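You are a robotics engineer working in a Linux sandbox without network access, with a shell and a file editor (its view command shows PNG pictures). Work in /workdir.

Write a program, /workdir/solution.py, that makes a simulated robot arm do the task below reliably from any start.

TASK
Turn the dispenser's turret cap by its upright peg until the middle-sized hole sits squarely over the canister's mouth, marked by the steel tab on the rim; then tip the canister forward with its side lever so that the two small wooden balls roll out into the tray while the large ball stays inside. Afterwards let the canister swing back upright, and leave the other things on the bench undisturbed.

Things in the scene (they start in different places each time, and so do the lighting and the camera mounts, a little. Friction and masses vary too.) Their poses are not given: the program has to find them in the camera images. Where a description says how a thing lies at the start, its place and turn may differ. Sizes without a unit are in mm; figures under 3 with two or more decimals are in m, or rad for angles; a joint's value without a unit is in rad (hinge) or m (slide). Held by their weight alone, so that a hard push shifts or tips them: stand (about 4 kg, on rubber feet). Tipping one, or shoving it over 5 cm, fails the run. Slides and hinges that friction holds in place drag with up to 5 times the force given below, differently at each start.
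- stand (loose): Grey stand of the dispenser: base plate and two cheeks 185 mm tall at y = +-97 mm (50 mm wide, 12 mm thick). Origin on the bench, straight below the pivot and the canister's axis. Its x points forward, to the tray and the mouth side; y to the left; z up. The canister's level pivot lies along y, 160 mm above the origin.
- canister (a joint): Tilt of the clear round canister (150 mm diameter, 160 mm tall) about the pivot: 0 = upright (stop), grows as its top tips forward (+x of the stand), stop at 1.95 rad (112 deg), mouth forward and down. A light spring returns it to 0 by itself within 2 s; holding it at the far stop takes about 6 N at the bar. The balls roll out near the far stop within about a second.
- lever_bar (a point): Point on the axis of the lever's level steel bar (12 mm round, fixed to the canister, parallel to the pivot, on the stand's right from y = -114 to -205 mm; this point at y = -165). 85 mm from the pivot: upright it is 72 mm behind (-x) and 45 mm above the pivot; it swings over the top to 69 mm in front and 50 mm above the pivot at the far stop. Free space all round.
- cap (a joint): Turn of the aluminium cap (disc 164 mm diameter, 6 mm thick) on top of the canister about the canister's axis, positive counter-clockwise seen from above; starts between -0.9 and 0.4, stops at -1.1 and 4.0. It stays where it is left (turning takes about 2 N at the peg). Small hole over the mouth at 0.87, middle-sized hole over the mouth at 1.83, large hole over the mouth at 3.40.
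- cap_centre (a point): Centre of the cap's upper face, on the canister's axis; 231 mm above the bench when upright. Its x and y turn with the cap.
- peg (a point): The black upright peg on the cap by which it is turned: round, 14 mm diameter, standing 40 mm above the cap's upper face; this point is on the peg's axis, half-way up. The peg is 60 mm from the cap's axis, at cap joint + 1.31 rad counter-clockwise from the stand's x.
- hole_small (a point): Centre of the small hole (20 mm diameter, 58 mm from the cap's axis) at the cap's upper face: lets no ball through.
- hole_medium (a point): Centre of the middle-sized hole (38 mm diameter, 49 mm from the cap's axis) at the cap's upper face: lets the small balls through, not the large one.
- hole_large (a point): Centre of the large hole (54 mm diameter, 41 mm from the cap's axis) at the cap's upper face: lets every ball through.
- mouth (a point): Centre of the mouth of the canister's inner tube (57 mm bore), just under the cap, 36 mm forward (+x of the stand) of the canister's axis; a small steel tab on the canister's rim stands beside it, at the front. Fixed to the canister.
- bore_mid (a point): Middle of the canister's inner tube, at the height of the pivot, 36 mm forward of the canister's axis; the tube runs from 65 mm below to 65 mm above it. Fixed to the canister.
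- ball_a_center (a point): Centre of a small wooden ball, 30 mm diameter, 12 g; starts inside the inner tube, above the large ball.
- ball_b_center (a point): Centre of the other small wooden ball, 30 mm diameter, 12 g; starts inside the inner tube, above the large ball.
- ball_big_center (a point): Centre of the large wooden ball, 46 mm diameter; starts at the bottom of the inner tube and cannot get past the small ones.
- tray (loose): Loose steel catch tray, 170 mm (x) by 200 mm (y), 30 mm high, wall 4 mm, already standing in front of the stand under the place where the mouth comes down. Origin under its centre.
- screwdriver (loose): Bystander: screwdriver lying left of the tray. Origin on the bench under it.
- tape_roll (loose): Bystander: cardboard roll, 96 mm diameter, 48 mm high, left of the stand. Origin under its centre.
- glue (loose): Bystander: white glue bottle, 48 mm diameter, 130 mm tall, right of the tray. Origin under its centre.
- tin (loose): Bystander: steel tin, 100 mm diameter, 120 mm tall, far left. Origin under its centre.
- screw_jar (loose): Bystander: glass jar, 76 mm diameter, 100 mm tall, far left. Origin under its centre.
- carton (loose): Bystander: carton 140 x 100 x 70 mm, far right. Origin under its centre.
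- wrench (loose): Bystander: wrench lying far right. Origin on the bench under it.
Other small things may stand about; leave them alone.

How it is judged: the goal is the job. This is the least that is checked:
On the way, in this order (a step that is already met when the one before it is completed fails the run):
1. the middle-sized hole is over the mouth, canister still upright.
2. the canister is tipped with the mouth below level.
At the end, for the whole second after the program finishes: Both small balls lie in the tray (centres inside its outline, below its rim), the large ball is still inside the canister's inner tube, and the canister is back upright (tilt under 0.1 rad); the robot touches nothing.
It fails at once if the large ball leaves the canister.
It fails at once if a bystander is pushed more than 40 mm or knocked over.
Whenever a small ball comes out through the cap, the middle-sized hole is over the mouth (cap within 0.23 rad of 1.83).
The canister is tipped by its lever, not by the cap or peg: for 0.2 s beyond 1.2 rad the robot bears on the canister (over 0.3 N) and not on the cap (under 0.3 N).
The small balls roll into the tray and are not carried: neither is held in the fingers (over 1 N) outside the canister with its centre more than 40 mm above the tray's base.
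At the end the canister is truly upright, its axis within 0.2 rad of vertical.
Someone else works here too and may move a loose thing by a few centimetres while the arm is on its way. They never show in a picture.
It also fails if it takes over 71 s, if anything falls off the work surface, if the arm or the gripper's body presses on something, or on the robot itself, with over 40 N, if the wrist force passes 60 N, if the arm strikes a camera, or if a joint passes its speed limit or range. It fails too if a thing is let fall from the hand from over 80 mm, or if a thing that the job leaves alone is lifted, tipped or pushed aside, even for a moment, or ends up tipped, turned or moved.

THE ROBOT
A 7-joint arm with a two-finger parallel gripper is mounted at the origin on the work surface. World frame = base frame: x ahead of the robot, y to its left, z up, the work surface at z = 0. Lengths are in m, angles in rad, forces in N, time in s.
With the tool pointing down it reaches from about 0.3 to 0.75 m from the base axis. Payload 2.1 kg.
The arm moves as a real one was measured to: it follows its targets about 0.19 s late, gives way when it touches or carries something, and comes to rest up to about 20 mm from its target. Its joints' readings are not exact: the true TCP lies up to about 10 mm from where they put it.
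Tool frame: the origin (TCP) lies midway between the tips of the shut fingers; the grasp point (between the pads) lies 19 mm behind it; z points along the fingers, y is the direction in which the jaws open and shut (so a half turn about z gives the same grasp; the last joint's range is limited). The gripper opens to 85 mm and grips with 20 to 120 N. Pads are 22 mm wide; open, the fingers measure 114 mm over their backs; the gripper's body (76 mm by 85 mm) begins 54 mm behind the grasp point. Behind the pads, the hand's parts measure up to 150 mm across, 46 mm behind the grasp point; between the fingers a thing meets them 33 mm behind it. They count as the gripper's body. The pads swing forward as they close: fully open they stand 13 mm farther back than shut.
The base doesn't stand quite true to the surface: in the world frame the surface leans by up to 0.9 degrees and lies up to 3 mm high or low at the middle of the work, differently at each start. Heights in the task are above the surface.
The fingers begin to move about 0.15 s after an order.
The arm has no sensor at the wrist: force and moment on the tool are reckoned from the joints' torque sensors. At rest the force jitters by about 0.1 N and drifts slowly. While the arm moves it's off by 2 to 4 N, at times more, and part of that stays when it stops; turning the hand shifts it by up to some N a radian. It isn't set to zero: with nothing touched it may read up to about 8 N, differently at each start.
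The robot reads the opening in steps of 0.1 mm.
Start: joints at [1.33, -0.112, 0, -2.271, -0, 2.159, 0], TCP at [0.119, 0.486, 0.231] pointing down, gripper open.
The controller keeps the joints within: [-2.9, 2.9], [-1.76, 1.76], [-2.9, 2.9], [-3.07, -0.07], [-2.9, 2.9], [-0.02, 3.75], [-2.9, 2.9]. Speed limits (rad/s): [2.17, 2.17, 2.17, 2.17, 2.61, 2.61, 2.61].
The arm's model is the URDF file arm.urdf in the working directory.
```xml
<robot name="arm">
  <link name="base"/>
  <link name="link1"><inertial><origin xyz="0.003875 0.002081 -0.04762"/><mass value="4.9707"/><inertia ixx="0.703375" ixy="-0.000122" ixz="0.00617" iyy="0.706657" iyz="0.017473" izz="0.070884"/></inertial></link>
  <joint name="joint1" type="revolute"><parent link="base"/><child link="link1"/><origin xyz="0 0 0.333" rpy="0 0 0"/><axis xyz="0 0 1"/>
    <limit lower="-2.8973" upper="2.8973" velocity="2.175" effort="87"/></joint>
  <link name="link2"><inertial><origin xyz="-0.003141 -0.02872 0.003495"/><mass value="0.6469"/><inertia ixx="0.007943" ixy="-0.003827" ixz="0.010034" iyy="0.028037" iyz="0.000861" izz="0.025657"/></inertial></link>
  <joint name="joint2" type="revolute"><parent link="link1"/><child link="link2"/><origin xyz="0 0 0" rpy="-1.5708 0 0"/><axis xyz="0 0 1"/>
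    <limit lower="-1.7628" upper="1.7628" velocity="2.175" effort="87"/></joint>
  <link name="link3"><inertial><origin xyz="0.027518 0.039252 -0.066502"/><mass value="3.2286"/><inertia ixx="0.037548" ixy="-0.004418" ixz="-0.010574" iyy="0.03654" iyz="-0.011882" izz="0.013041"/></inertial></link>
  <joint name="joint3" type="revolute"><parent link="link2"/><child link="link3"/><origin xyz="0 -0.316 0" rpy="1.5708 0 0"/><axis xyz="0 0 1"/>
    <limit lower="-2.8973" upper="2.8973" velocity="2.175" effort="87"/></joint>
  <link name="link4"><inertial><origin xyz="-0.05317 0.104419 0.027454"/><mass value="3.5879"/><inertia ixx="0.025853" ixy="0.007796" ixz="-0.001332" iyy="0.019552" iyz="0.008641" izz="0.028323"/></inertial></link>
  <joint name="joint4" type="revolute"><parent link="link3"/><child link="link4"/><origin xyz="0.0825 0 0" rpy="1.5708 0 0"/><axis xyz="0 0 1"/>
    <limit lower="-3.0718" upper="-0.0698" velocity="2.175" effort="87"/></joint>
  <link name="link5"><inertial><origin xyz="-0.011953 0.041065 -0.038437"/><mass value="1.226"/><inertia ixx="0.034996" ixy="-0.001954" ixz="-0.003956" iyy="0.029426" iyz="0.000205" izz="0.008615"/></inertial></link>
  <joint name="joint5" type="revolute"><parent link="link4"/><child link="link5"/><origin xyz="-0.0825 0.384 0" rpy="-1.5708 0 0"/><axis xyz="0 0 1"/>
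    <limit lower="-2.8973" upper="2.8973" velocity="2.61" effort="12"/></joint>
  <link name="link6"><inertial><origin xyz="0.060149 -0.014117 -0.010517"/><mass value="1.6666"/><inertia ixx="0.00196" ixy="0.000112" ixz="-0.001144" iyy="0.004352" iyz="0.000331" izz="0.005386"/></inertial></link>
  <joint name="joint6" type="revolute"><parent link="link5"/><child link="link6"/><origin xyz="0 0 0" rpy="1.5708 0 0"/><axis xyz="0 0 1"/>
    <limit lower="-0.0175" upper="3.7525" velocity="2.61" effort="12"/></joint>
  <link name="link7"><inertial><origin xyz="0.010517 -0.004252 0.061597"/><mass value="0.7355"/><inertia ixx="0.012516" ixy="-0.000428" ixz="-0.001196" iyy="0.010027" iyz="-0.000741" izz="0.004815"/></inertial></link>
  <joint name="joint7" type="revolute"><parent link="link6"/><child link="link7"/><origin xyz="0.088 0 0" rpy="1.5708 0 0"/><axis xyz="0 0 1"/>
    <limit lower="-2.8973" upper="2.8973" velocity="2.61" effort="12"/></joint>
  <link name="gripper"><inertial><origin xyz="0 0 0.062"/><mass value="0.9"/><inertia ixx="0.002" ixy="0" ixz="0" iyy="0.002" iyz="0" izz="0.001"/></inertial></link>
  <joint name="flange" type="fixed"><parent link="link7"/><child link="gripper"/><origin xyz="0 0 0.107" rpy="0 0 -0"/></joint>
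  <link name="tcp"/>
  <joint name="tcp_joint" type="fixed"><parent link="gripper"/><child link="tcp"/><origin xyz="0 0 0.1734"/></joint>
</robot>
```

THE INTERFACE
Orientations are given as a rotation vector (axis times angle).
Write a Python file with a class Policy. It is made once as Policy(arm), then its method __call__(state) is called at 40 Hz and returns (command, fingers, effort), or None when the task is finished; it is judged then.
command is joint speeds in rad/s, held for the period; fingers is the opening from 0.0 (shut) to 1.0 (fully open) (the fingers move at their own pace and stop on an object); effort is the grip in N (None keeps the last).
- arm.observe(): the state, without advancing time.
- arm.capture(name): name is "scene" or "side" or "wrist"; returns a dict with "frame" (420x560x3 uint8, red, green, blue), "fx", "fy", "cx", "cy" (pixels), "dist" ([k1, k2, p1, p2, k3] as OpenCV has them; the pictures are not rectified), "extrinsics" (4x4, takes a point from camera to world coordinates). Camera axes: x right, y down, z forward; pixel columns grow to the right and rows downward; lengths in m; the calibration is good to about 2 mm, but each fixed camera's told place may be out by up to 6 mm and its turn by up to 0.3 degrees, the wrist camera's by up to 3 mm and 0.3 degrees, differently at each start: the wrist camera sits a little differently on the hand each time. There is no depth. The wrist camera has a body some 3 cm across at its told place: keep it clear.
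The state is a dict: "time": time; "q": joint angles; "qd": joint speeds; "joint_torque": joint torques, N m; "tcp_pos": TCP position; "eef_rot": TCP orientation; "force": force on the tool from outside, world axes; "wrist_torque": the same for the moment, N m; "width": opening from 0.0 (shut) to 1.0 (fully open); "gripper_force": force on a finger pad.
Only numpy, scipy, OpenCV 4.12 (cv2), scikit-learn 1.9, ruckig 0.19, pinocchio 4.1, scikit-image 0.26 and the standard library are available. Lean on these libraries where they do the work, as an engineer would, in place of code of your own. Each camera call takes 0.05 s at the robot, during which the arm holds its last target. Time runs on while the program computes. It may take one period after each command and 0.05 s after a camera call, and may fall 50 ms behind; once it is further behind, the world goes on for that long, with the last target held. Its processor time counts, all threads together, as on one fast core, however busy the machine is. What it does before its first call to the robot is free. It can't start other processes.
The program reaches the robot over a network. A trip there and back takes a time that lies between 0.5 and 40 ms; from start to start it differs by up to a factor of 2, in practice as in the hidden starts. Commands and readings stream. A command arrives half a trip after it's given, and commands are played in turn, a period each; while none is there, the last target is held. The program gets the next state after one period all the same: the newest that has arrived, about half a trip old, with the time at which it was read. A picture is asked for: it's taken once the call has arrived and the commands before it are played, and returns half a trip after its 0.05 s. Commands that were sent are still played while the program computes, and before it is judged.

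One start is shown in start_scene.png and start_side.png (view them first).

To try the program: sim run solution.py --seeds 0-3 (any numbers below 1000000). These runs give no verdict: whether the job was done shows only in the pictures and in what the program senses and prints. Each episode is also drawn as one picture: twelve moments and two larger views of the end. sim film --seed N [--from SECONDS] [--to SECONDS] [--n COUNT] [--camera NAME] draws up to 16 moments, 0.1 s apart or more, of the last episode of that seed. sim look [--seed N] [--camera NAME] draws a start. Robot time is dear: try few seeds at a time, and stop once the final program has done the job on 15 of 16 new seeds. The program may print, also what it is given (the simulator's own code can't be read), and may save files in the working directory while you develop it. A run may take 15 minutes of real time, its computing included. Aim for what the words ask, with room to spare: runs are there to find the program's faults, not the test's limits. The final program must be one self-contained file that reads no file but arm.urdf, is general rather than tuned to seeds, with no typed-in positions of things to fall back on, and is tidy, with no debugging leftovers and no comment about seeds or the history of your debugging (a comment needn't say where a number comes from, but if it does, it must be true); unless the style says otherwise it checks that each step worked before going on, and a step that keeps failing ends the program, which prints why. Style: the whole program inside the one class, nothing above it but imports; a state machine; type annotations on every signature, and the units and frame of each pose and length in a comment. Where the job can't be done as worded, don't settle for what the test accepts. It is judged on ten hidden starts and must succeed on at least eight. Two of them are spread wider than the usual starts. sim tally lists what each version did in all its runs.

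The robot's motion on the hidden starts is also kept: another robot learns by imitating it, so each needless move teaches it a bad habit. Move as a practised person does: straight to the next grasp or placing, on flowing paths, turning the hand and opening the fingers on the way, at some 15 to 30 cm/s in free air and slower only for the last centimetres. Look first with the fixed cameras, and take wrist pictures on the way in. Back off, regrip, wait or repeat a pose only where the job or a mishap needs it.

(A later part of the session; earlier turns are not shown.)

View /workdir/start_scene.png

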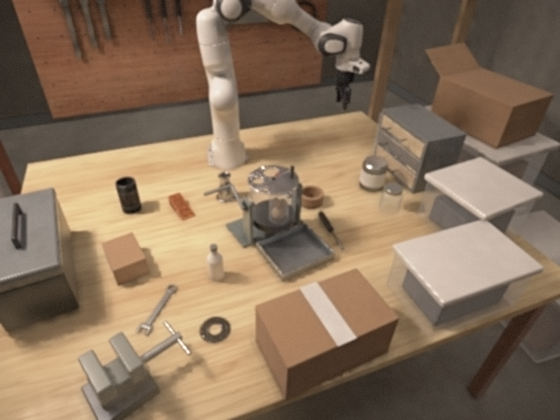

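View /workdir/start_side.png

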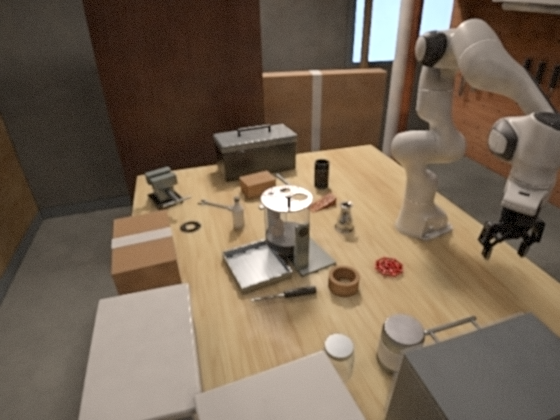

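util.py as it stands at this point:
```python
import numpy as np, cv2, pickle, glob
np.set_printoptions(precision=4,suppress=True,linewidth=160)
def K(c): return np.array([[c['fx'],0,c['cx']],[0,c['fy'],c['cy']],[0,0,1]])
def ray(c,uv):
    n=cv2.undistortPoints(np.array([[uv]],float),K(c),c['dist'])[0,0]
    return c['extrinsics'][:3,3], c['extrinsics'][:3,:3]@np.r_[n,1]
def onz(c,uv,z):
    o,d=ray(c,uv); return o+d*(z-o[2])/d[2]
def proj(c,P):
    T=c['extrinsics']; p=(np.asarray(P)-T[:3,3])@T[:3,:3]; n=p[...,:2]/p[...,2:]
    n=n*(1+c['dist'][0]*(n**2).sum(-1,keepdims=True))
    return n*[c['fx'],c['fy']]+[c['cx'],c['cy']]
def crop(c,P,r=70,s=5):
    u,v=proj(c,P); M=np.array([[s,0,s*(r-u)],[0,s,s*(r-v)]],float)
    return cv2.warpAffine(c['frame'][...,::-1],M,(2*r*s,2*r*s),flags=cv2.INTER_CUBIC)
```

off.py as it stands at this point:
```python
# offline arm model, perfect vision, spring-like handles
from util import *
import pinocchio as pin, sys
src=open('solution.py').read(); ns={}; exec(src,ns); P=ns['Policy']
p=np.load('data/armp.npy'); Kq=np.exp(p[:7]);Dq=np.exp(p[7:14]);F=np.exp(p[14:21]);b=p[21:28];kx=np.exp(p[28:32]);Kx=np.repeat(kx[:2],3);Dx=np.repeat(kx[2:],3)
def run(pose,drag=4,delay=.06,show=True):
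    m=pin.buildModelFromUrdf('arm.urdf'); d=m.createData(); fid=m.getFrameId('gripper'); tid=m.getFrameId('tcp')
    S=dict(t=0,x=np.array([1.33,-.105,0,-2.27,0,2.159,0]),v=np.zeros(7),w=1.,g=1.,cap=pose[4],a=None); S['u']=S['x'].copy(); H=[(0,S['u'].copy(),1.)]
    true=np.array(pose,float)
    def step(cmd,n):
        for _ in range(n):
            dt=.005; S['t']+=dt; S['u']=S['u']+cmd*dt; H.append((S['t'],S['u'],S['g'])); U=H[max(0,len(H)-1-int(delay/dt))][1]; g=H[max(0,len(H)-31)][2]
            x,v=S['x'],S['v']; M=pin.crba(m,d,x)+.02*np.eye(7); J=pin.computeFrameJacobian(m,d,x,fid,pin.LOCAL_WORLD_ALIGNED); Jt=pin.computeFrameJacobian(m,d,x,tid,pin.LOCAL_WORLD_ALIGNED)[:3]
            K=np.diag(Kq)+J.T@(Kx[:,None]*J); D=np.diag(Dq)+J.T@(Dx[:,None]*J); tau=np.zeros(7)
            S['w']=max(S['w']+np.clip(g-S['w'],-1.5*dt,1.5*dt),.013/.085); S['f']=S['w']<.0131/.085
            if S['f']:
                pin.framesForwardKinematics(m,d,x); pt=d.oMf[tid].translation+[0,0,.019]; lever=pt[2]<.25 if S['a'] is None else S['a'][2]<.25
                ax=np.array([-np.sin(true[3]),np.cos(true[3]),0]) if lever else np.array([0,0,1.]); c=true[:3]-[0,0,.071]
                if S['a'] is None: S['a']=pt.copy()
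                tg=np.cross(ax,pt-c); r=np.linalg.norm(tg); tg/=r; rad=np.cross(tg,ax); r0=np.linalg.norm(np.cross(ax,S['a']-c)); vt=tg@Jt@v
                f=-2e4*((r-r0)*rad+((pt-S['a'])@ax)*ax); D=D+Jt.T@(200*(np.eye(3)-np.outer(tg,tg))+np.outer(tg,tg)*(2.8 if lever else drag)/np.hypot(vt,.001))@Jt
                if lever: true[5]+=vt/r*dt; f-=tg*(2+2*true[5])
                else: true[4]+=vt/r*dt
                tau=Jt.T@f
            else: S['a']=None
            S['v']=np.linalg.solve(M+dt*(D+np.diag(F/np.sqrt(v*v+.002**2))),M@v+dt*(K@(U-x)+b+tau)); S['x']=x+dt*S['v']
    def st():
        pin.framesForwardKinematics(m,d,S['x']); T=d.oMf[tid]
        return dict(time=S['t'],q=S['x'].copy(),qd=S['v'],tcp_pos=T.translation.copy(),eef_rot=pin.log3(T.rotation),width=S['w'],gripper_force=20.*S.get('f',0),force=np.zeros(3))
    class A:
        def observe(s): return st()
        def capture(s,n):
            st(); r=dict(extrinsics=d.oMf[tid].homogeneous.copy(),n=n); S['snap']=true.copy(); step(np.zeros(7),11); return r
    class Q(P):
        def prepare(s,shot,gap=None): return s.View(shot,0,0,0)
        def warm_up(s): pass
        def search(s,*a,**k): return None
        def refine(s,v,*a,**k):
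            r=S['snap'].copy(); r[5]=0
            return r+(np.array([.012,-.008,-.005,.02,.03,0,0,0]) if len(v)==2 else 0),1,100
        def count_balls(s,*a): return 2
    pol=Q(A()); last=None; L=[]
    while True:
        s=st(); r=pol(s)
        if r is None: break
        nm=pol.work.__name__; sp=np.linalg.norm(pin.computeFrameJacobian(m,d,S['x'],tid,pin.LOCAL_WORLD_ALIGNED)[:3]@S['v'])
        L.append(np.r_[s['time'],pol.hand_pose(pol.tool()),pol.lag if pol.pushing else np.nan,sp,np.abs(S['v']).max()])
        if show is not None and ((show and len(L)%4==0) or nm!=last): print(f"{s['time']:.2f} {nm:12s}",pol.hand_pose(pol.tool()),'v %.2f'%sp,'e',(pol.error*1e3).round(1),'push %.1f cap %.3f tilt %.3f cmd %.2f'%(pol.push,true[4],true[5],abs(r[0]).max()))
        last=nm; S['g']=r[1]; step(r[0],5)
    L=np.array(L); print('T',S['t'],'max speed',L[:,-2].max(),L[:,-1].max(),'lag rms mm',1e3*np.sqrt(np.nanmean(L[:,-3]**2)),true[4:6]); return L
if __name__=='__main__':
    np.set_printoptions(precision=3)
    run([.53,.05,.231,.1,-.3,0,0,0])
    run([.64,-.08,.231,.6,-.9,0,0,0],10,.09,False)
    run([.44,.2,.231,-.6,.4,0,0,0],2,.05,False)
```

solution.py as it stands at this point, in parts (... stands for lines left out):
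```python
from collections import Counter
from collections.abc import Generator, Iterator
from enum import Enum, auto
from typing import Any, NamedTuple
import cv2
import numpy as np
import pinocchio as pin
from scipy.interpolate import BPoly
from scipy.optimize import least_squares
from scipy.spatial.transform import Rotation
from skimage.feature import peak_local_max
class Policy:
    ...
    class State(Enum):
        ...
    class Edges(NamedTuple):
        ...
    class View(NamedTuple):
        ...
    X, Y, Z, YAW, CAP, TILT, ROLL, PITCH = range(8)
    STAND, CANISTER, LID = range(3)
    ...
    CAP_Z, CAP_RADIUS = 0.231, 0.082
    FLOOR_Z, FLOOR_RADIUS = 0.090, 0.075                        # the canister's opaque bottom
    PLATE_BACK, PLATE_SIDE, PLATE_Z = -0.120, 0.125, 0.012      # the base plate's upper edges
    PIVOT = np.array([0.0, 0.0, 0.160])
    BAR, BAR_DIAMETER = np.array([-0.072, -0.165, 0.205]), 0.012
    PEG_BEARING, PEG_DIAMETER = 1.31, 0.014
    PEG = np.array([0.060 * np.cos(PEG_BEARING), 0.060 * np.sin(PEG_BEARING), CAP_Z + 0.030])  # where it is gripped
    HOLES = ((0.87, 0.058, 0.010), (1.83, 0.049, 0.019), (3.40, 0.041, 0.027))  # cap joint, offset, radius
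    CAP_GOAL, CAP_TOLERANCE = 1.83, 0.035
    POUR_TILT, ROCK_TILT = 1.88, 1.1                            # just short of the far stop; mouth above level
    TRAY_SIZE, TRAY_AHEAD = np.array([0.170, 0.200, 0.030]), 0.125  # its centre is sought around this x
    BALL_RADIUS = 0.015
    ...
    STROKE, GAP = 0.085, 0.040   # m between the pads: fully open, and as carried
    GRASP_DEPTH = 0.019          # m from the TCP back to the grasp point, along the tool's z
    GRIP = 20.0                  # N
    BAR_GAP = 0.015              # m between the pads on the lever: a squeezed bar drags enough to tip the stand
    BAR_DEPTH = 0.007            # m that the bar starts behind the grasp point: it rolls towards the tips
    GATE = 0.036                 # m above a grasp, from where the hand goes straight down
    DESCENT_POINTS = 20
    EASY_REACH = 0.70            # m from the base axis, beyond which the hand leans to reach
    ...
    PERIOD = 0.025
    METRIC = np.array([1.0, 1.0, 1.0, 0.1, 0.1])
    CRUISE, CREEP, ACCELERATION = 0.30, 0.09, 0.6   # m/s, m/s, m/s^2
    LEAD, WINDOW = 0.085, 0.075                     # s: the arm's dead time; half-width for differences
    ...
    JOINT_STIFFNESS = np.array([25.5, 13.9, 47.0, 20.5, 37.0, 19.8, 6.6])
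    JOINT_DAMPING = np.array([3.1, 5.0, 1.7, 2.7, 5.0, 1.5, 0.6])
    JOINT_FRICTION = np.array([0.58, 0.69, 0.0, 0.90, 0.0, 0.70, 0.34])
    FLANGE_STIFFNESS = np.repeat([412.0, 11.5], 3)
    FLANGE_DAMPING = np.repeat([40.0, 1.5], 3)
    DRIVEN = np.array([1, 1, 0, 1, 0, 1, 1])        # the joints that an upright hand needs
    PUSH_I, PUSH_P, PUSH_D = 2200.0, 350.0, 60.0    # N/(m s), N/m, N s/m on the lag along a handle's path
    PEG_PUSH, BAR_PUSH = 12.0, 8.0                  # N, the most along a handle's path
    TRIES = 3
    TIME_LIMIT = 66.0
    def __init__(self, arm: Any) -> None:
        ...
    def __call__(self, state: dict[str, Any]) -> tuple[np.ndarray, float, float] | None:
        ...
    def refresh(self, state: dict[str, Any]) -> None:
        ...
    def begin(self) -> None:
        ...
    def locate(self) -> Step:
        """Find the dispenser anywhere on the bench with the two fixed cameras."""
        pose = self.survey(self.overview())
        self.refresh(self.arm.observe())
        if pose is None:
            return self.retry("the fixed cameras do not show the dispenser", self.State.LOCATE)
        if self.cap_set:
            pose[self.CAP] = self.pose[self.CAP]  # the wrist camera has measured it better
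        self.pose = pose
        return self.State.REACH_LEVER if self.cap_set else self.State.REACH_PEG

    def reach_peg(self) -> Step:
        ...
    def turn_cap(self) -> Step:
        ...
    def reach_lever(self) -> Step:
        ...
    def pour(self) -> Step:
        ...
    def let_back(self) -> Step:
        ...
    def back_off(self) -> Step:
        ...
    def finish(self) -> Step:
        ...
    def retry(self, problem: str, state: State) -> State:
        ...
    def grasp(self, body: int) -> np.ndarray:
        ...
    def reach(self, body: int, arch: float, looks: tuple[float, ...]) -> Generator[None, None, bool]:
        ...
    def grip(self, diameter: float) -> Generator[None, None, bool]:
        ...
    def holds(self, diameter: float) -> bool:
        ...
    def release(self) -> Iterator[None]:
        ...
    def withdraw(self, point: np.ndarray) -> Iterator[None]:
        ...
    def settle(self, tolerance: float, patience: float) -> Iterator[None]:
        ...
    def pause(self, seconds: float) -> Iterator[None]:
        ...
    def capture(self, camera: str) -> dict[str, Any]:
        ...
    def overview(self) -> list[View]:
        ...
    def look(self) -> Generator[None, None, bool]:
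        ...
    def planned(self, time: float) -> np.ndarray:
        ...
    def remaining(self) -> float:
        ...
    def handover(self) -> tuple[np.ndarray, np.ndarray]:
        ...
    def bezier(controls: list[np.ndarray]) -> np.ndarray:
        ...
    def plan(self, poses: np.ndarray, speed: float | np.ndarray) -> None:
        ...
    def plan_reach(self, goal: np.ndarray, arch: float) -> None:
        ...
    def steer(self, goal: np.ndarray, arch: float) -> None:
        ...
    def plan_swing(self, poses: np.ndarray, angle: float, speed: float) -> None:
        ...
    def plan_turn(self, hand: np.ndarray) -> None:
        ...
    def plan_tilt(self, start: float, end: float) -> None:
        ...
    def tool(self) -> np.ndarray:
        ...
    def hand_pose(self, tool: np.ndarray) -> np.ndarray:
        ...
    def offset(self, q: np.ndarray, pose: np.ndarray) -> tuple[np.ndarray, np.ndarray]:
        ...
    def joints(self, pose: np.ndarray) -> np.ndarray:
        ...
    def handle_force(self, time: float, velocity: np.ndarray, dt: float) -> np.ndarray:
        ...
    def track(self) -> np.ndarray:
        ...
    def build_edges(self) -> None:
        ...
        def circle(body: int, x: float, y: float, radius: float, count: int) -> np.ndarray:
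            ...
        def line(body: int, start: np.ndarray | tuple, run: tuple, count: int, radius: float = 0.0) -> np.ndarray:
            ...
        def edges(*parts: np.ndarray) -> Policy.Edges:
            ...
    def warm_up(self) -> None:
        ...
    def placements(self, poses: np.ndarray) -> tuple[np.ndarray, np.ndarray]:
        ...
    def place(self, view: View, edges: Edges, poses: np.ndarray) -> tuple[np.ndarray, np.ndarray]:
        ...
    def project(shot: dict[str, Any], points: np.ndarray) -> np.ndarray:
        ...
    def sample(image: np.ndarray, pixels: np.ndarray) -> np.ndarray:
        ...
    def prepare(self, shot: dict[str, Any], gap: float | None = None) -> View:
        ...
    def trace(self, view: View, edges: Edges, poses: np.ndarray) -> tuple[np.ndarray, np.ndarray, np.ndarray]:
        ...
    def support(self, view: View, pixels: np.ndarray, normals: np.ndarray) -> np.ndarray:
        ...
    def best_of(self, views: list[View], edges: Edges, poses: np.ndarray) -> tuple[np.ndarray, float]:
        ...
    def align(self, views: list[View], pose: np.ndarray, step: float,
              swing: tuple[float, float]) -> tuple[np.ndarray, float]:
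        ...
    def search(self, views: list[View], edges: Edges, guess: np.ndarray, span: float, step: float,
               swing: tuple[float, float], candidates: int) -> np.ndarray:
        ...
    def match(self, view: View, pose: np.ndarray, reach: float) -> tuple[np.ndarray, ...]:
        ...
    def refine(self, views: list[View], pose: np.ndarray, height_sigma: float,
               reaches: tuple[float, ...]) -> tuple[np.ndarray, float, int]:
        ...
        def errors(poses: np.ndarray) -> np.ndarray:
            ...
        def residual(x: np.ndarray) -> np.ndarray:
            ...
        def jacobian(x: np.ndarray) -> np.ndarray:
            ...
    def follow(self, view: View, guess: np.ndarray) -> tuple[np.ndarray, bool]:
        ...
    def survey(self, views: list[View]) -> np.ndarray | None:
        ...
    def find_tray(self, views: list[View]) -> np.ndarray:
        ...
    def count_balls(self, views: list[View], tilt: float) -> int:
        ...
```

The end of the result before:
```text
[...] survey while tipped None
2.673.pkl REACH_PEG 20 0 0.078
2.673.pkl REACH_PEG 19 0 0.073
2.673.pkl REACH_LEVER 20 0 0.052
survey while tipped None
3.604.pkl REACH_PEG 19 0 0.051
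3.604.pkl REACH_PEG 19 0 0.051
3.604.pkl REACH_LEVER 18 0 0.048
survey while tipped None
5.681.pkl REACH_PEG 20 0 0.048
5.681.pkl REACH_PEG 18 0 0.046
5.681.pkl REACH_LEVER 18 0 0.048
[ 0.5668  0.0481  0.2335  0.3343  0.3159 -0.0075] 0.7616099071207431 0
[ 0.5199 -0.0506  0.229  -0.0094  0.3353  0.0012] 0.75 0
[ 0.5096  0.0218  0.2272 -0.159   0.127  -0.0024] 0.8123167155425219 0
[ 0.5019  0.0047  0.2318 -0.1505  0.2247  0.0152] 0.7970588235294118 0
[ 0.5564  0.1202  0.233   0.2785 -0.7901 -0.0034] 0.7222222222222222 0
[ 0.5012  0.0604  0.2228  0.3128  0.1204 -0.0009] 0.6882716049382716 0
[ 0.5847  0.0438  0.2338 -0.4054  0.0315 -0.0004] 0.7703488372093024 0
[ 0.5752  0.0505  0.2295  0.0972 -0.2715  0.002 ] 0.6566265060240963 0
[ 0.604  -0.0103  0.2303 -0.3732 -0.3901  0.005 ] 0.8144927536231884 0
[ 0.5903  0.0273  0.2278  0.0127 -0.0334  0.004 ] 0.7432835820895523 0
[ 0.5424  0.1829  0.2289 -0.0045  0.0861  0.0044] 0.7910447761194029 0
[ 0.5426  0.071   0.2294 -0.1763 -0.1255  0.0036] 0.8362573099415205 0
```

```bash
cd /workdir; python - <<'E'
from util import *
ns={}; exec(open('solution.py').read(),ns); v=ns['Policy'](None)
for f in sorted(glob.glob('data/r_*'))[-5:]:
    log,pics,fits=pickle.load(open(f,'rb')); ws=[v.prepare(p[2]) for p in pics if p[1]!='wrist' and p[5]=='POUR'][:2]
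    p=v.search(ws,v.rim,np.array([.53,0,.231,0,0,0,0,0]),.27,.006,(1.2,np.pi),4); print('tipped share',v.refine(ws,p,.005,(4.,3.,2.5))[1])
s=open('off.py').read()
s=s.replace("delay=.06,show=True):","delay=.06,show=True,move=None,blind=(),balls=0):")
s=s.replace("        def count_balls(s,*a): return 2","""        def count_balls(s,*a): S['nb']=S.get('nb',0)+1; return 2*(S['nb']>balls)
        def survey(s,v): return s.refine(v)[0] if true[5]<.5 else None
        def follow(s,v,g): S['nl']=S.get('nl',0)+1; return s.refine([v])[0],S['nl'] not in blind""")
s=s.replace("        s=st(); r=pol(s)","        if move and S['t']>move[0]: true[:2]+=move[1:]; move=None\n        s=st(); r=pol(s)")
open('off.py','w').write(s)
E
python -c "
from off import *
np.set_printoptions(precision=3)
for p in ([.66,-.1,.231,.65,-.9,0,0,0],[.66,.2,.231,-.65,.4,0,0,0],[.42,-.15,.231,-.65,-.9,0,0,0],[.42,.2,.231,.65,.4,0,0,0],[.42,-.15,.231,.65,.4,0,0,0]): run(p,6,.08,None)
print('late move'); L=run([.53,.05,.231,.1,-.3,0,0,0],4,.06,False,move=(2.45,.03,-.025)); print(L[96:170:4][:,[0,1,2,3,7]])
print('blind'); run([.53,.05,.231,.1,-.3,0,0,0],4,.06,False,blind=(2,8),balls=7)
"
```

```text
tipped share 0.28700906344410876
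tipped share 0.48830409356725146
tipped share 0.33819241982507287
tipped share 0.39941690962099125
tipped share 0.3633720930232558
Traceback (most recent call last):
  File "<string>", line 4, in <module>
    for p in ([.66,-.1,.231,.65,-.9,0,0,0],[.66,.2,.231,-.65,.4,0,0,0],[.42,-.15,.231,-.65,-.9,0,0,0],[.42,.2,.231,.65,.4,0,0,0],[.42,-.15,.231,.65,.4,0,0,0]): run(p,6,.08,None)
                                                                                                                                                                ~~~^^^^^^^^^^^^^^
  File "/workdir/off.py", line 47, in run
    s=st(); r=pol(s)
              ~~~^^^
  File "<string>", line 132, in __call__
TypeError: 'State' object is not an iterator
```

```bash
cd /workdir; python - <<'E'
s=open('solution.py').read()
s=s.replace("""        if pose is None:
            return self.retry("the fixed""","""        if pose is None:
            yield from self.pause(0.3)
            return self.retry("the fixed""")
open('solution.py','w').write(s)
E
python -c "
from off import *
np.set_printoptions(precision=3)
for p in ([.66,-.1,.231,.65,-.9,0,0,0],[.66,.2,.231,-.65,.4,0,0,0],[.42,-.15,.231,-.65,-.9,0,0,0],[.42,.2,.231,.65,.4,0,0,0],[.42,-.15,.231,.65,.4,0,0,0]): run(p,6,.08,None)
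print('late move'); L=run([.53,.05,.231,.1,-.3,0,0,0],4,.06,False,move=(2.45,.03,-.025)); print(L[84:160:4][:,[0,1,2,3,7]])
print('blind'); run([.53,.05,.231,.1,-.3,0,0,0],4,.06,False,blind=(2,8),balls=7)
"
```

```text
Done: both small balls are in the tray and the canister is upright.
T 14.14000000000081 max speed 0.3052361074444304 1.6830425664985995 lag rms mm 3.158745565653428 [ 1.851 -0.001]
Done: both small balls are in the tray and the canister is upright.
T 12.490000000000553 max speed 0.30576191313623935 1.5640216762582388 lag rms mm 2.120793008552227 [ 1.864 -0.001]
Done: both small balls are in the tray and the canister is upright.
T 13.890000000000772 max speed 0.30093003299020005 1.6724052376900342 lag rms mm 2.0602850327371414 [ 1.847 -0.001]
Done: both small balls are in the tray and the canister is upright.
T 11.615000000000416 max speed 0.3128572651105966 1.7443235691366399 lag rms mm 2.0953368201782805 [ 1.854 -0.001]
Done: both small balls are in the tray and the canister is upright.
T 12.490000000000553 max speed 0.3154772018220019 1.798818434675345 lag rms mm 2.0062408081463876 [ 1.847 -0.001]
late move
0.00 reach_peg    [0.119 0.485 0.247 1.33  0.   ] v 0.00 e [-0.   0.2  0.5] push 0.0 cap -0.300 tilt 0.000 cmd 1.28
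3.92 turn_cap     [ 0.586  0.079  0.261 -0.459  0.   ] v 0.00 e [ 0.2 -0.1  0. ] push 0.0 cap -0.300 tilt 0.000 cmd 0.00
6.34 reach_lever  [0.5   0.018 0.261 1.683 0.004] v 0.00 e [0.  0.1 0. ] push 0.0 cap 1.838 tilt 0.000 cmd 0.72
8.22 pour         [ 0.505 -0.146  0.199  1.672 -0.002] v 0.00 e [-0.3  0.1 -0.5] push -0.0 cap 1.838 tilt -0.000 cmd 0.02
10.05 let_back     [ 0.642 -0.132  0.221  1.673  0.005] v 0.00 e [ 1.2 -0.7 -1.5] push 0.5 cap 1.838 tilt -0.001 cmd 0.13
12.18 finish       [ 0.506 -0.144  0.196  1.664  0.002] v 0.00 e [ 1.1 -2.3  1.7] push 0.0 cap 1.838 tilt -0.001 cmd 0.83
Done: both small balls are in the tray and the canister is upright.
T 13.090000000000646 max speed 0.29682423932805757 1.6679662495365986 lag rms mm 1.3396534746575282 [ 1.838 -0.001]
[[2.32  0.483 0.169 0.37  0.286]
 [2.42  0.503 0.151 0.366 0.277]
 [2.52  0.524 0.134 0.359 0.272]
 [2.675 0.548 0.112 0.338 0.226]
 [2.775 0.556 0.106 0.321 0.173]
 [2.875 0.562 0.101 0.311 0.111]
 [2.975 0.57  0.093 0.307 0.137]
 [3.075 0.58  0.085 0.306 0.111]
 [3.175 0.585 0.08  0.301 0.08 ]
 [3.275 0.587 0.079 0.294 0.086]
 [3.375 0.587 0.079 0.284 0.101]
 [3.475 0.587 0.079 0.274 0.101]
 [3.575 0.586 0.079 0.265 0.069]
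 [3.675 0.586 0.079 0.261 0.016]
 [3.775 0.586 0.079 0.261 0.001]
 [3.875 0.586 0.079 0.261 0.   ]
 [4.03  0.586 0.079 0.261 0.   ]
 [4.13  0.586 0.079 0.261 0.   ]
 [4.23  0.586 0.079 0.261 0.001]]
blind
0.00 reach_peg    [0.119 0.485 0.247 1.33  0.   ] v 0.00 e [-0.   0.2  0.5] push 0.0 cap -0.300 tilt 0.000 cmd 1.28
2.59 back_off     [ 0.545  0.115  0.342 -0.363  0.001] v 0.24 e [ 0.3 -0.9 -0.3] push 0.0 cap -0.300 tilt 0.000 cmd 0.98
3.35 reach_peg    [ 0.556  0.103  0.353 -0.479 -0.   ] v 0.00 e [ 0.2  0.6 -1.9] push 0.0 cap -0.300 tilt 0.000 cmd 0.25
4.84 turn_cap     [ 0.557  0.104  0.261 -0.459  0.001] v 0.00 e [-0.2  0.1 -0.2] push 0.0 cap -0.300 tilt 0.000 cmd 0.00
7.26 reach_lever  [0.47  0.044 0.261 1.672 0.005] v 0.00 e [-0.   0.  -0.1] push 0.0 cap 1.837 tilt 0.000 cmd 0.88
7.76 back_off     [ 0.471 -0.001  0.272  1.668 -0.   ] v 0.25 e [0.3 0.5 1.4] push 0.0 cap 1.837 tilt 0.000 cmd 1.38
9.12 reach_lever  [0.47  0.044 0.351 1.67  0.   ] v 0.00 e [ 0.6 -0.  -0.3] push 0.0 cap 1.837 tilt 0.000 cmd 0.08
11.21 pour         [ 0.475 -0.122  0.198  1.672 -0.001] v 0.00 e [-0.6  0.2 -0. ] push -0.1 cap 1.837 tilt -0.000 cmd 0.04
15.19 back_off     [ 0.613 -0.106  0.219  1.674  0.003] v 0.00 e [-0.1 -1.8 -0.1] push 0.0 cap 1.837 tilt -0.001 cmd 0.45
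17.09 reach_lever  [ 0.471  0.044  0.351  1.67  -0.   ] v 0.00 e [-0.2  0.1  0.2] push 0.0 cap 1.837 tilt -0.001 cmd 0.03
19.18 pour         [ 0.475 -0.122  0.198  1.672 -0.001] v 0.00 e [-0.6  0.3 -0.1] push -0.1 cap 1.837 tilt -0.001 cmd 0.04
21.37 let_back     [ 0.612 -0.107  0.221  1.674  0.005] v 0.00 e [ 1.  -0.7 -1.3] push 1.4 cap 1.837 tilt -0.003 cmd 0.02
23.50 finish       [ 0.477 -0.119  0.198  1.665  0.001] v 0.00 e [-0.1 -2.1  0.3] push 0.0 cap 1.837 tilt -0.003 cmd 0.82
Done: both small balls are in the tray and the canister is upright.
T 24.409999999999428 max speed 0.31420861083246227 1.6687291783544784 lag rms mm 1.0732946604843578 [ 1.837 -0.003]
```

```bash
cd /workdir; sed -n 1,480p solution.py; awk 'length>120{print FILENAME": "FNR}' solution.py
```

```text
from collections import Counter
from collections.abc import Generator, Iterator
from enum import Enum, auto
from typing import Any, NamedTuple

import cv2
import numpy as np
import pinocchio as pin
from scipy.interpolate import BPoly
from scipy.optimize import least_squares
from scipy.spatial.transform import Rotation
from skimage.feature import peak_local_max


class Policy:
    """Turns the dispenser's cap by its peg, pours by the lever and lets the canister back.

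    Units are m, rad, s and N, and the frame is the world (robot base), unless a comment says otherwise.
    Two kinds of pose recur:
      hand pose       [x, y, z, yaw, lean]: the grasp point (m, world), the bearing of the tool's x axis
                      (rad, world) and the turn about that axis (rad, 0 = pointing straight down).
      dispenser pose  [x, y, z, yaw, cap, tilt, roll, pitch]: the cap's centre with the canister upright
                      (m, world), the stand's bearing (rad, world), the cap's and the canister's joints
                      (rad) and the stand's lean about the world's x and y (rad).
    """

    class State(Enum):
        LOCATE = auto()
        REACH_PEG = auto()
        TURN_CAP = auto()
        REACH_LEVER = auto()
        POUR = auto()
        LET_BACK = auto()
        BACK_OFF = auto()
        FINISH = auto()
        DONE = auto()

    class Edges(NamedTuple):
        """Sample points on the dispenser's visible edges."""
        point: np.ndarray    # (n, 3) m, stand frame with both joints at zero
        tangent: np.ndarray  # (n, 3) unit vectors, same frame
        radius: np.ndarray   # (n,) m, signed: from a rod's axis out to its silhouette, else 0
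        body: np.ndarray     # (n,) STAND, CANISTER or LID

    class View(NamedTuple):
        """A picture made ready for edge matching."""
        shot: dict[str, Any]  # as arm.capture gives it
        lab: np.ndarray       # smoothed Lab colours
        field: np.ndarray     # edge direction as (cos, sin) of twice its angle, times a 0..1 strength
        free: np.ndarray      # 255 where the gripper is not in the way

    Step = Generator[None, None, State]  # a state's work: yields once per period, returns the next state
    X, Y, Z, YAW, CAP, TILT, ROLL, PITCH = range(8)
    STAND, CANISTER, LID = range(3)

    # The dispenser: m and rad, stand frame, both joints at zero.
    CAP_Z, CAP_RADIUS = 0.231, 0.082
    FLOOR_Z, FLOOR_RADIUS = 0.090, 0.075                        # the canister's opaque bottom
    PLATE_BACK, PLATE_SIDE, PLATE_Z = -0.120, 0.125, 0.012      # the base plate's upper edges
    PIVOT = np.array([0.0, 0.0, 0.160])
    BAR, BAR_DIAMETER = np.array([-0.072, -0.165, 0.205]), 0.012
    PEG_BEARING, PEG_DIAMETER = 1.31, 0.014
    PEG = np.array([0.060 * np.cos(PEG_BEARING), 0.060 * np.sin(PEG_BEARING), CAP_Z + 0.030])  # where it is gripped
    HOLES = ((0.87, 0.058, 0.010), (1.83, 0.049, 0.019), (3.40, 0.041, 0.027))  # cap joint, offset, radius
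    CAP_GOAL, CAP_TOLERANCE = 1.83, 0.035
    POUR_TILT, ROCK_TILT = 1.88, 1.1                            # just short of the far stop; mouth above level
    TRAY_SIZE, TRAY_AHEAD = np.array([0.170, 0.200, 0.030]), 0.125  # its centre is sought around this x
    BALL_RADIUS = 0.015

    # The hand.
    STROKE, GAP = 0.085, 0.040   # m between the pads: fully open, and as carried
    GRASP_DEPTH = 0.019          # m from the TCP back to the grasp point, along the tool's z
    GRIP = 20.0                  # N
    BAR_GAP = 0.015              # m between the pads on the lever: a squeezed bar drags enough to tip the stand
    BAR_DEPTH = 0.007            # m that the bar starts behind the grasp point: it rolls towards the tips
    GATE = 0.036                 # m above a grasp, from where the hand goes straight down
    DESCENT_POINTS = 20
    EASY_REACH = 0.70            # m from the base axis, beyond which the hand leans to reach

    # Motion. In a path's length a radian of the hand's turning counts as METRIC m.
    PERIOD = 0.025
    METRIC = np.array([1.0, 1.0, 1.0, 0.1, 0.1])
    CRUISE, CREEP, ACCELERATION = 0.30, 0.09, 0.6   # m/s, m/s, m/s^2
    LEAD, WINDOW = 0.085, 0.075                     # s: the arm's dead time; half-width for differences

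    # The arm's own servo, fitted to logged motion: per joint (N m/rad, N m s/rad, N m) and at the
    # flange (N/m, N m/rad; N s/m, N m s/rad).
    JOINT_STIFFNESS = np.array([25.5, 13.9, 47.0, 20.5, 37.0, 19.8, 6.6])
    JOINT_DAMPING = np.array([3.1, 5.0, 1.7, 2.7, 5.0, 1.5, 0.6])
    JOINT_FRICTION = np.array([0.58, 0.69, 0.0, 0.90, 0.0, 0.70, 0.34])
    FLANGE_STIFFNESS = np.repeat([412.0, 11.5], 3)
    FLANGE_DAMPING = np.repeat([40.0, 1.5], 3)
    DRIVEN = np.array([1, 1, 0, 1, 0, 1, 1])        # the joints that an upright hand needs
    PUSH_I, PUSH_P, PUSH_D = 2200.0, 350.0, 60.0    # N/(m s), N/m, N s/m on the lag along a handle's path
    PEG_PUSH, BAR_PUSH = 12.0, 8.0                  # N, the most along a handle's path

    TRIES = 3
    TIME_LIMIT = 66.0

    def __init__(self, arm: Any) -> None:
        cv2.setNumThreads(1)
        self.arm = arm
        self.model = pin.buildModelFromUrdf("arm.urdf")
        self.data = self.model.createData()
        self.tcp, self.flange = self.model.getFrameId("tcp"), self.model.getFrameId("gripper")
        self.build_edges()
        self.warm_up()
        self.handlers = {state: getattr(self, state.name.lower()) for state in self.State if state.name != "DONE"}
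        self.work: Policy.Step | None = None
        self.failures: Counter[str] = Counter()
        self.gap = self.STROKE                # m, the opening ordered
        self.pushing = False
        self.lag = 0.0                        # m behind the plan along a held handle's path
        self.axis = np.zeros((2, 3))          # a held handle's axis: a point (m) and a direction, world
        self.holding = False
        self.push = 0.0                       # N along the handle's path
        self.trim = np.zeros(7)               # rad, the tracking loop's integral
        self.error = np.zeros(3)              # m, world: planned less measured grasp point
        self.camera_slip = 0.0                # m along the tool's y, from the wrist camera's told place to its true one
        self.shutter = False                  # a picture follows this period's command
        self.pose = np.zeros(8)               # dispenser pose

    def __call__(self, state: dict[str, Any]) -> tuple[np.ndarray, float, float] | None:
        self.refresh(state)
        if self.work is None:
            self.begin()
        if self.now > self.TIME_LIMIT:
            print("Stopped: out of time.")
            return None
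        while True:
            try:
                next(self.work)
                return self.track(), self.gap / self.STROKE, self.GRIP
            except StopIteration as finished:
                if finished.value is self.State.DONE:
                    return None
                self.work = self.handlers[finished.value]()

    def refresh(self, state: dict[str, Any]) -> None:
        """Take in the robot's newest readings."""
        self.state, self.now = state, state["time"]

    def begin(self) -> None:
        """Start the plan where the arm stands."""
        self.target = self.state["q"].copy()  # rad, the joint target that the commands have added up to
        self.planned_q = self.target.copy()   # rad
        self.times = np.array([self.now])     # s, of the planned hand poses
        self.path = self.hand_pose(self.tool())[None]
        self.mount = np.linalg.inv(self.tool()) @ self.capture("wrist")["extrinsics"]  # camera in the tool frame, m
        self.last_tick = self.now
        self.verdict = ""
        self.cap_set = False
        self.work = self.locate()

    # ------------------------------------------------------------------ states

    def locate(self) -> Step:
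        """Find the dispenser anywhere on the bench with the two fixed cameras."""
        pose = self.survey(self.overview())
        self.refresh(self.arm.observe())
        if pose is None:
            yield from self.pause(0.3)
            return self.retry("the fixed cameras do not show the dispenser", self.State.LOCATE)
        if self.cap_set:
            pose[self.CAP] = self.pose[self.CAP]  # the wrist camera has measured it better
        self.pose = pose
        return self.State.REACH_LEVER if self.cap_set else self.State.REACH_PEG

    def reach_peg(self) -> Step:
        """Come down on the peg with the jaws along the cap's radius, and grip it."""
        self.gap = self.GAP
        arrived = yield from self.reach(self.LID, arch=0.14, looks=(0.19, 0.10))
        if arrived and (yield from self.grip(self.PEG_DIAMETER)):
            return self.State.TURN_CAP
        return self.retry("could not grip the peg", self.State.BACK_OFF)

    def turn_cap(self) -> Step:
        """Carry the peg round until the wrist camera sees the middle-sized hole over the mouth."""
        if not (yield from self.look()):
            return self.retry("lost sight of the cap", self.State.BACK_OFF)
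        across = self.tool()[:3, 1]
        miss = (self.seen_from - self.grasp(self.LID))[:3] @ across  # m: the peg is truly midway between the pads
        self.camera_slip += miss
        self.pose[:3] += miss * across
        self.plan_turn(self.seen_from)
        if self.remaining() > 1.2:
            while self.remaining() > 0.8:
                yield
            if (yield from self.look()):
                self.plan_turn(self.seen_from)
        for _ in range(self.TRIES):
            yield from self.settle(0.0012, 0.6)
            if not self.holds(self.PEG_DIAMETER) or not (yield from self.look()):
                break
            if abs(self.pose[self.CAP] - self.CAP_GOAL) < self.CAP_TOLERANCE:
                self.cap_set = True
                yield from self.release()
                return self.State.REACH_LEVER
            self.plan_turn(self.seen_from)
            self.push = abs(self.push) * np.sign(self.CAP_GOAL - self.pose[self.CAP])
        return self.retry("could not set the cap", self.State.BACK_OFF)

    def reach_lever(self) -> Step:
        """Slide off the peg towards the lever, come down on its bar and grip it."""
        arrived = yield from self.reach(self.CANISTER, arch=0.06, looks=(0.155,))
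        if abs(self.pose[self.CAP] - self.CAP_GOAL) > self.CAP_TOLERANCE + 0.025:
            self.cap_set = False
            return self.retry("the cap did not stay where it was set", self.State.BACK_OFF)
        if arrived and (yield from self.grip(self.BAR_DIAMETER)):
            return self.State.POUR
        return self.retry("could not grip the lever", self.State.BACK_OFF)

    def pour(self) -> Step:
        """Tip the canister and hold it until both small balls lie in the tray; rock it if they stick."""
        self.gap = self.BAR_GAP
        start = 0.0
        for attempt in range(self.TRIES):
            if attempt:
                start = self.ROCK_TILT
                self.plan_tilt(self.POUR_TILT, start)
                yield from self.settle(0.005, 0.0)
            self.plan_tilt(start, self.POUR_TILT)
            yield from self.settle(0.004, 0.3)
            deadline = self.now + 2.0
            while self.now < deadline:
                views = self.overview()
                if self.count_balls(views, self.POUR_TILT) == 2:
                    self.refresh(self.arm.observe())
                    return self.State.LET_BACK
                yield from self.pause(0.35)
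            if self.survey(views) is not None:
                return self.retry("the canister did not follow the hand", self.State.BACK_OFF)
            self.refresh(self.arm.observe())
        self.verdict = f"Stopped: the two small balls were not seen in the tray ({self.TRIES} tries)."
        return self.State.LET_BACK

    def let_back(self) -> Step:
        """Follow the spring back to upright and let go of the bar."""
        self.plan_tilt(self.POUR_TILT, 0.0)
        yield from self.settle(0.003, 0.3)
        yield from self.release()
        return self.State.FINISH

    def back_off(self) -> Step:
        """After a mishap: let go and rise to a place over the peg, from where all cameras see the dispenser."""
        yield from self.withdraw(self.grasp(self.LID)[:3] + [0.0, 0.0, 0.09])
        return self.State.LOCATE

    def finish(self) -> Step:
        """Lift the hand clear and check that the canister stands upright."""
        yield from self.withdraw(self.handover()[0][:3] + [0.0, 0.0, 0.06])
        if not self.verdict and self.survey(self.overview()) is None:
            self.verdict = "Stopped: the canister is not seen back upright."
        print(self.verdict or "Done: both small balls are in the tray and the canister is upright.")
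        return self.State.DONE

    def retry(self, problem: str, state: State) -> State:
        """Count a failure; go on with `state`, or give up if it keeps happening."""
        self.failures[problem] += 1
        if self.failures[problem] < self.TRIES:
            return state
        self.verdict = f"Stopped: {problem} ({self.TRIES} tries)."
        return self.State.FINISH

    # ------------------------------------------------------------------ skills

    def grasp(self, body: int) -> np.ndarray:
        """The hand pose that grips the peg (LID) or the lever's bar (CANISTER)."""
        turn, origin = (a[0, body] for a in self.placements(self.pose[None]))
        if body == self.LID:
            yaw = self.pose[self.YAW] + self.pose[self.CAP] + self.PEG_BEARING - np.pi / 2
            return np.r_[origin + turn @ self.PEG, yaw, 0.0]
        farthest = np.linalg.norm((origin + turn @ (self.BAR * [-1, 1, 1]))[:2])
        lean = -np.clip(4.0 * (farthest - self.EASY_REACH), 0.0, 0.45)
        return np.r_[origin + turn @ self.BAR - [0, 0, self.BAR_DEPTH], self.pose[self.YAW] + np.pi / 2, lean]

    def reach(self, body: int, arch: float, looks: tuple[float, ...]) -> Generator[None, None, bool]:
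        """Go to a grasp, bending the path after a wrist picture at each distance (m) in `looks`."""
        self.plan_reach(self.grasp(body), arch)
        seen = False
        for distance in looks:
            while np.linalg.norm(self.planned(self.now)[:3] - self.path[-1, :3]) > distance:
                yield
            seen = yield from self.look()
            if seen:
                self.steer(self.grasp(body), arch)
        while seen and self.remaining() > 0.15 and np.linalg.norm(self.error) < 0.018:
            yield
        return seen and np.linalg.norm(self.error) < 0.008

    def grip(self, diameter: float) -> Generator[None, None, bool]:
        """Shut the fingers; True once they hold a rod of this diameter (m)."""
        self.gap = 0.0
        deadline = self.now + 1.5
        while self.now < deadline:
            self.holding = self.state["width"] * self.STROKE < diameter + 0.010
            if self.holds(diameter):
                self.gripped = self.hand_pose(self.tool())
                return True
            yield
        return False

    def holds(self, diameter: float) -> bool:
        """Whether the pads press on a rod of this diameter (m)."""
        return abs(self.state["width"] * self.STROKE - diameter) < 0.004 and self.state["gripper_force"] > 12.0

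    def release(self) -> Iterator[None]:
        """Stop pushing and open the fingers."""
        self.gap, self.pushing, self.push = self.GAP, False, 0.0
        deadline = self.now + 1.0
        while self.holding and self.state["width"] * self.STROKE < self.BAR_GAP + 0.001 and self.now < deadline:
            yield
        self.holding = False

    def withdraw(self, point: np.ndarray) -> Iterator[None]:
        """Let go and take the grasp point upwards, then across, to `point` (m, world)."""
        yield from self.release()
        start, velocity = self.handover()
        braked = start + 0.15 * velocity
        risen = np.r_[braked[:2], point[2], braked[3:]]
        self.plan(self.bezier([start, braked, risen, risen, np.r_[point, braked[3:]]]), self.CRUISE)
        yield from self.settle(0.005, 0.2)

    def settle(self, tolerance: float, patience: float) -> Iterator[None]:
        """Wait for the plan's end, then up to `patience` (s) for the hand to be within `tolerance` (m) of it."""
        while self.remaining() > 0:
            yield
        while self.remaining() > -patience:
            if (abs(self.lag) if self.pushing else np.linalg.norm(self.error)) < tolerance:
                return
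            yield

    def pause(self, seconds: float) -> Iterator[None]:
        """Let the plan run for a while."""
        end = self.now + seconds
        while self.now < end:
            yield

    def capture(self, camera: str) -> dict[str, Any]:
        """A picture and its calibration."""
        return self.arm.capture(camera)

    def overview(self) -> list[View]:
        """What the two fixed cameras see."""
        return [self.prepare(self.capture(camera)) for camera in ("scene", "side")]

    def look(self) -> Generator[None, None, bool]:
        """Update the dispenser pose from a wrist picture; False if the picture does not show it."""
        self.shutter = True
        yield
        self.shutter = False
        shot = self.capture("wrist")
        tool = shot["extrinsics"] @ np.linalg.inv(self.mount)
        shot["extrinsics"][:3, 3] += self.camera_slip * tool[:3, 1]
        view, hand = self.prepare(shot, self.state["width"] * self.STROKE), self.hand_pose(tool)
        pose = self.pose.copy()
        if self.holding:
            pose[self.CAP] += np.angle(complex(*(hand - pose[:5])[:2]) / complex(*(self.grasp(self.LID) - pose[:5])[:2]))
        pose, seen = self.follow(view, pose)
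        if seen:
            self.pose, self.seen_from = pose, hand
        self.refresh(self.arm.observe())
        return seen

    # ------------------------------------------------------------------ planning

    def planned(self, time: float) -> np.ndarray:
        """The hand pose planned for this time."""
        return np.array([np.interp(time, self.times, column) for column in self.path.T])

    def remaining(self) -> float:
        """Seconds until the plan ends."""
        return self.times[-1] - self.now

    def handover(self) -> tuple[np.ndarray, np.ndarray]:
        """The hand pose, and its rate per second, at the first moment that a new plan can still change."""
        time = self.now + self.LEAD + self.WINDOW
        start = self.planned(time)
        return start, (self.planned(time + 0.005) - start) / 0.005

    @staticmethod
    def bezier(controls: list[np.ndarray]) -> np.ndarray:
        """Hand poses along the Bezier curve with these control poses."""
        return BPoly(np.array(controls)[:, None], [0, 1])(np.linspace(0, 1, 80))

    def plan(self, poses: np.ndarray, speed: float | np.ndarray) -> None:
        """Time a string of hand poses, from the handover to rest, within `speed` (m/s, one or one each)."""
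        _, velocity = self.handover()
        chords = np.diff(poses * self.METRIC, axis=0)
        length = np.linalg.norm(chords, axis=1) + 1e-9
        along = np.r_[0, np.cumsum(length)]
        bend = np.linalg.norm(np.diff(chords[:, :3] / length[:, None], axis=0), axis=1) / length[1:]
        limit = np.minimum(np.square(speed), np.r_[np.inf, 1.5 * self.ACCELERATION / (bend + 1e-6), 0.0])
        gain = 2 * self.ACCELERATION * along  # squared speed won by accelerating all the way
        limit = np.minimum.accumulate((limit + gain)[::-1])[::-1] - gain
        limit[0] = np.sum((velocity * self.METRIC) ** 2)
        limit = np.minimum.accumulate(limit - gain) + gain
        speeds = np.sqrt(np.maximum(limit, np.maximum(limit[0] - 2.5 * gain, 0.0)))
        start = self.now + self.LEAD + self.WINDOW
        times = start + np.r_[0, np.cumsum(2 * length / (speeds[:-1] + speeds[1:] + 1e-6))]
        past = (self.times < start) & (self.times > self.now - 1.0)
        self.times, self.path = np.r_[self.times[past], times], np.vstack([self.path[past], poses])

    def plan_reach(self, goal: np.ndarray, arch: float) -> None:
        """Curve over to the gate above the hand pose `goal`, aiming `arch` (m) above it, and go down through it."""
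        start, velocity = self.handover()
        up = np.array([0.0, 0.0, 1.0, 0.0, 0.0])
        gate = goal + self.GATE * up
        distance = np.linalg.norm((gate - start) * self.METRIC)
        speed = np.linalg.norm(velocity * self.METRIC)
        if speed > 0.02:
            lead = velocity / speed * distance / 3
        else:
            lead = (gate - start) / 3
            lead[2] = max(gate[2] + min(arch, distance / 2) - start[2], 0.0) * 2 / 3
        curve = self.bezier([start, start + lead, gate + min(arch, distance / 2) * up, gate])
        descent = np.linspace(gate, goal, self.DESCENT_POINTS)[1:]
        self.plan(np.vstack([curve, descent]), np.repeat([self.CRUISE, self.CREEP], [len(curve), len(descent)]))

    def steer(self, goal: np.ndarray, arch: float) -> None:
        """Ease the rest of a reach over to the hand pose `goal`, or plan it anew if it is too late for that."""
        start = self.now + self.LEAD + self.WINDOW
        shift = goal - self.path[-1]
        to_gate = max(self.times[-self.DESCENT_POINTS] - start, 0.0)
        if np.linalg.norm(shift[:2]) > 0.008 + 0.06 * to_gate or self.times[-1] < start + 0.3:
            self.plan_reach(goal, arch)
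            return
        share = np.clip((self.times - start) / max(to_gate, 0.3), 0.0, 1.0)
        self.path = self.path + np.outer(share ** 2 * (3 - 2 * share), shift)

    def plan_swing(self, poses: np.ndarray, angle: float, speed: float) -> None:
        """Follow hand poses along a handle's arc of `angle` (rad) at up to `speed` (m/s), easing into its end."""
        share = np.linspace(0, 1, len(poses))
        poses = poses + np.outer(1 - share, self.handover()[0] - poses[0])
        self.plan(poses, speed * np.clip(0.2 + 2.0 * abs(angle) * (1 - share), 0.0, 1.0))
        self.pushing = True

    def plan_turn(self, hand: np.ndarray) -> None:
        """Plan the rest of the cap's turn; `hand` is the hand pose that goes with the present dispenser pose."""
        self.axis = np.array([self.pose[:3], [0.0, 0.0, 1.0]])
        start, _ = self.handover()
        spoke = complex(*(hand - self.pose[:5])[:2])  # m, world x + iy, from the cap's axis
        ahead = np.angle(complex(*(start - self.pose[:5])[:2]) / spoke)
        angles = np.linspace(ahead, self.CAP_GOAL - self.pose[self.CAP], 80)
        spokes = spoke * np.exp(1j * angles)
        poses = np.tile(start, (len(angles), 1))
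        poses[:, :2] = self.pose[:2] + np.c_[spokes.real, spokes.imag]
        poses[:, 3] += angles - ahead
        self.plan_swing(poses, angles[-1] - ahead, 0.17)

    def plan_tilt(self, start: float, end: float) -> None:
        """Plan the lever's swing between two tilts (rad), with the bar rolling on the rear pad."""
        turn = self.placements(self.pose[None])[0][0, self.STAND]
        forward, left = turn[:, 0], turn[:, 1]
        upright = self.grasp(self.CANISTER)
        play = (self.BAR_GAP - self.BAR_DIAMETER) / 2
        upright[:3] += forward * ((self.gripped - upright)[:3] @ forward + play)  # the shut jaws have found the bar
        spoke = turn @ ((self.BAR - self.PIVOT) * [1, 0, 1])  # m, world, from the pivot to the bar
        self.axis = np.array([upright[:3] - spoke, left])
        tilts = np.linspace(start, end, 80)
        poses = np.tile(upright, (len(tilts), 1))
        poses[:, :3] += Rotation.from_rotvec(np.outer(tilts, left)).apply(spoke) - spoke
        poses[:, :3] -= np.outer(tilts * self.BAR_DIAMETER / 2, self.tool()[:3, 2])
        self.plan_swing(poses, end - start, 0.13)

    # ------------------------------------------------------------------ arm

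    def tool(self) -> np.ndarray:
        """The measured tool frame (4x4, m, world)."""
        return pin.SE3(pin.exp3(self.state["eef_rot"]), self.state["tcp_pos"]).homogeneous

    def hand_pose(self, tool: np.ndarray) -> np.ndarray:
        """The hand pose of a tool frame (4x4, m, world); yaw runs from -2.6 to 3.7."""
        yaw = (np.arctan2(tool[1, 0], tool[0, 0]) + 2.6) % (2 * np.pi) - 2.6
        return np.r_[tool[:3, 3] - self.GRASP_DEPTH * tool[:3, 2], yaw, np.arcsin(-tool[2, 1])]

    def offset(self, q: np.ndarray, pose: np.ndarray) -> tuple[np.ndarray, np.ndarray]:
        """The twist (m, rad, world) from the TCP at joints `q` to a hand pose, and the TCP's Jacobian."""
        turn = pin.rpy.rpyToMatrix(np.pi + pose[4], 0.0, pose[3])
        jacobian = pin.computeFrameJacobian(self.model, self.data, q, self.tcp, pin.LOCAL_WORLD_ALIGNED)
solution.py: 358
solution.py: 569
solution.py: 574
solution.py: 718
```

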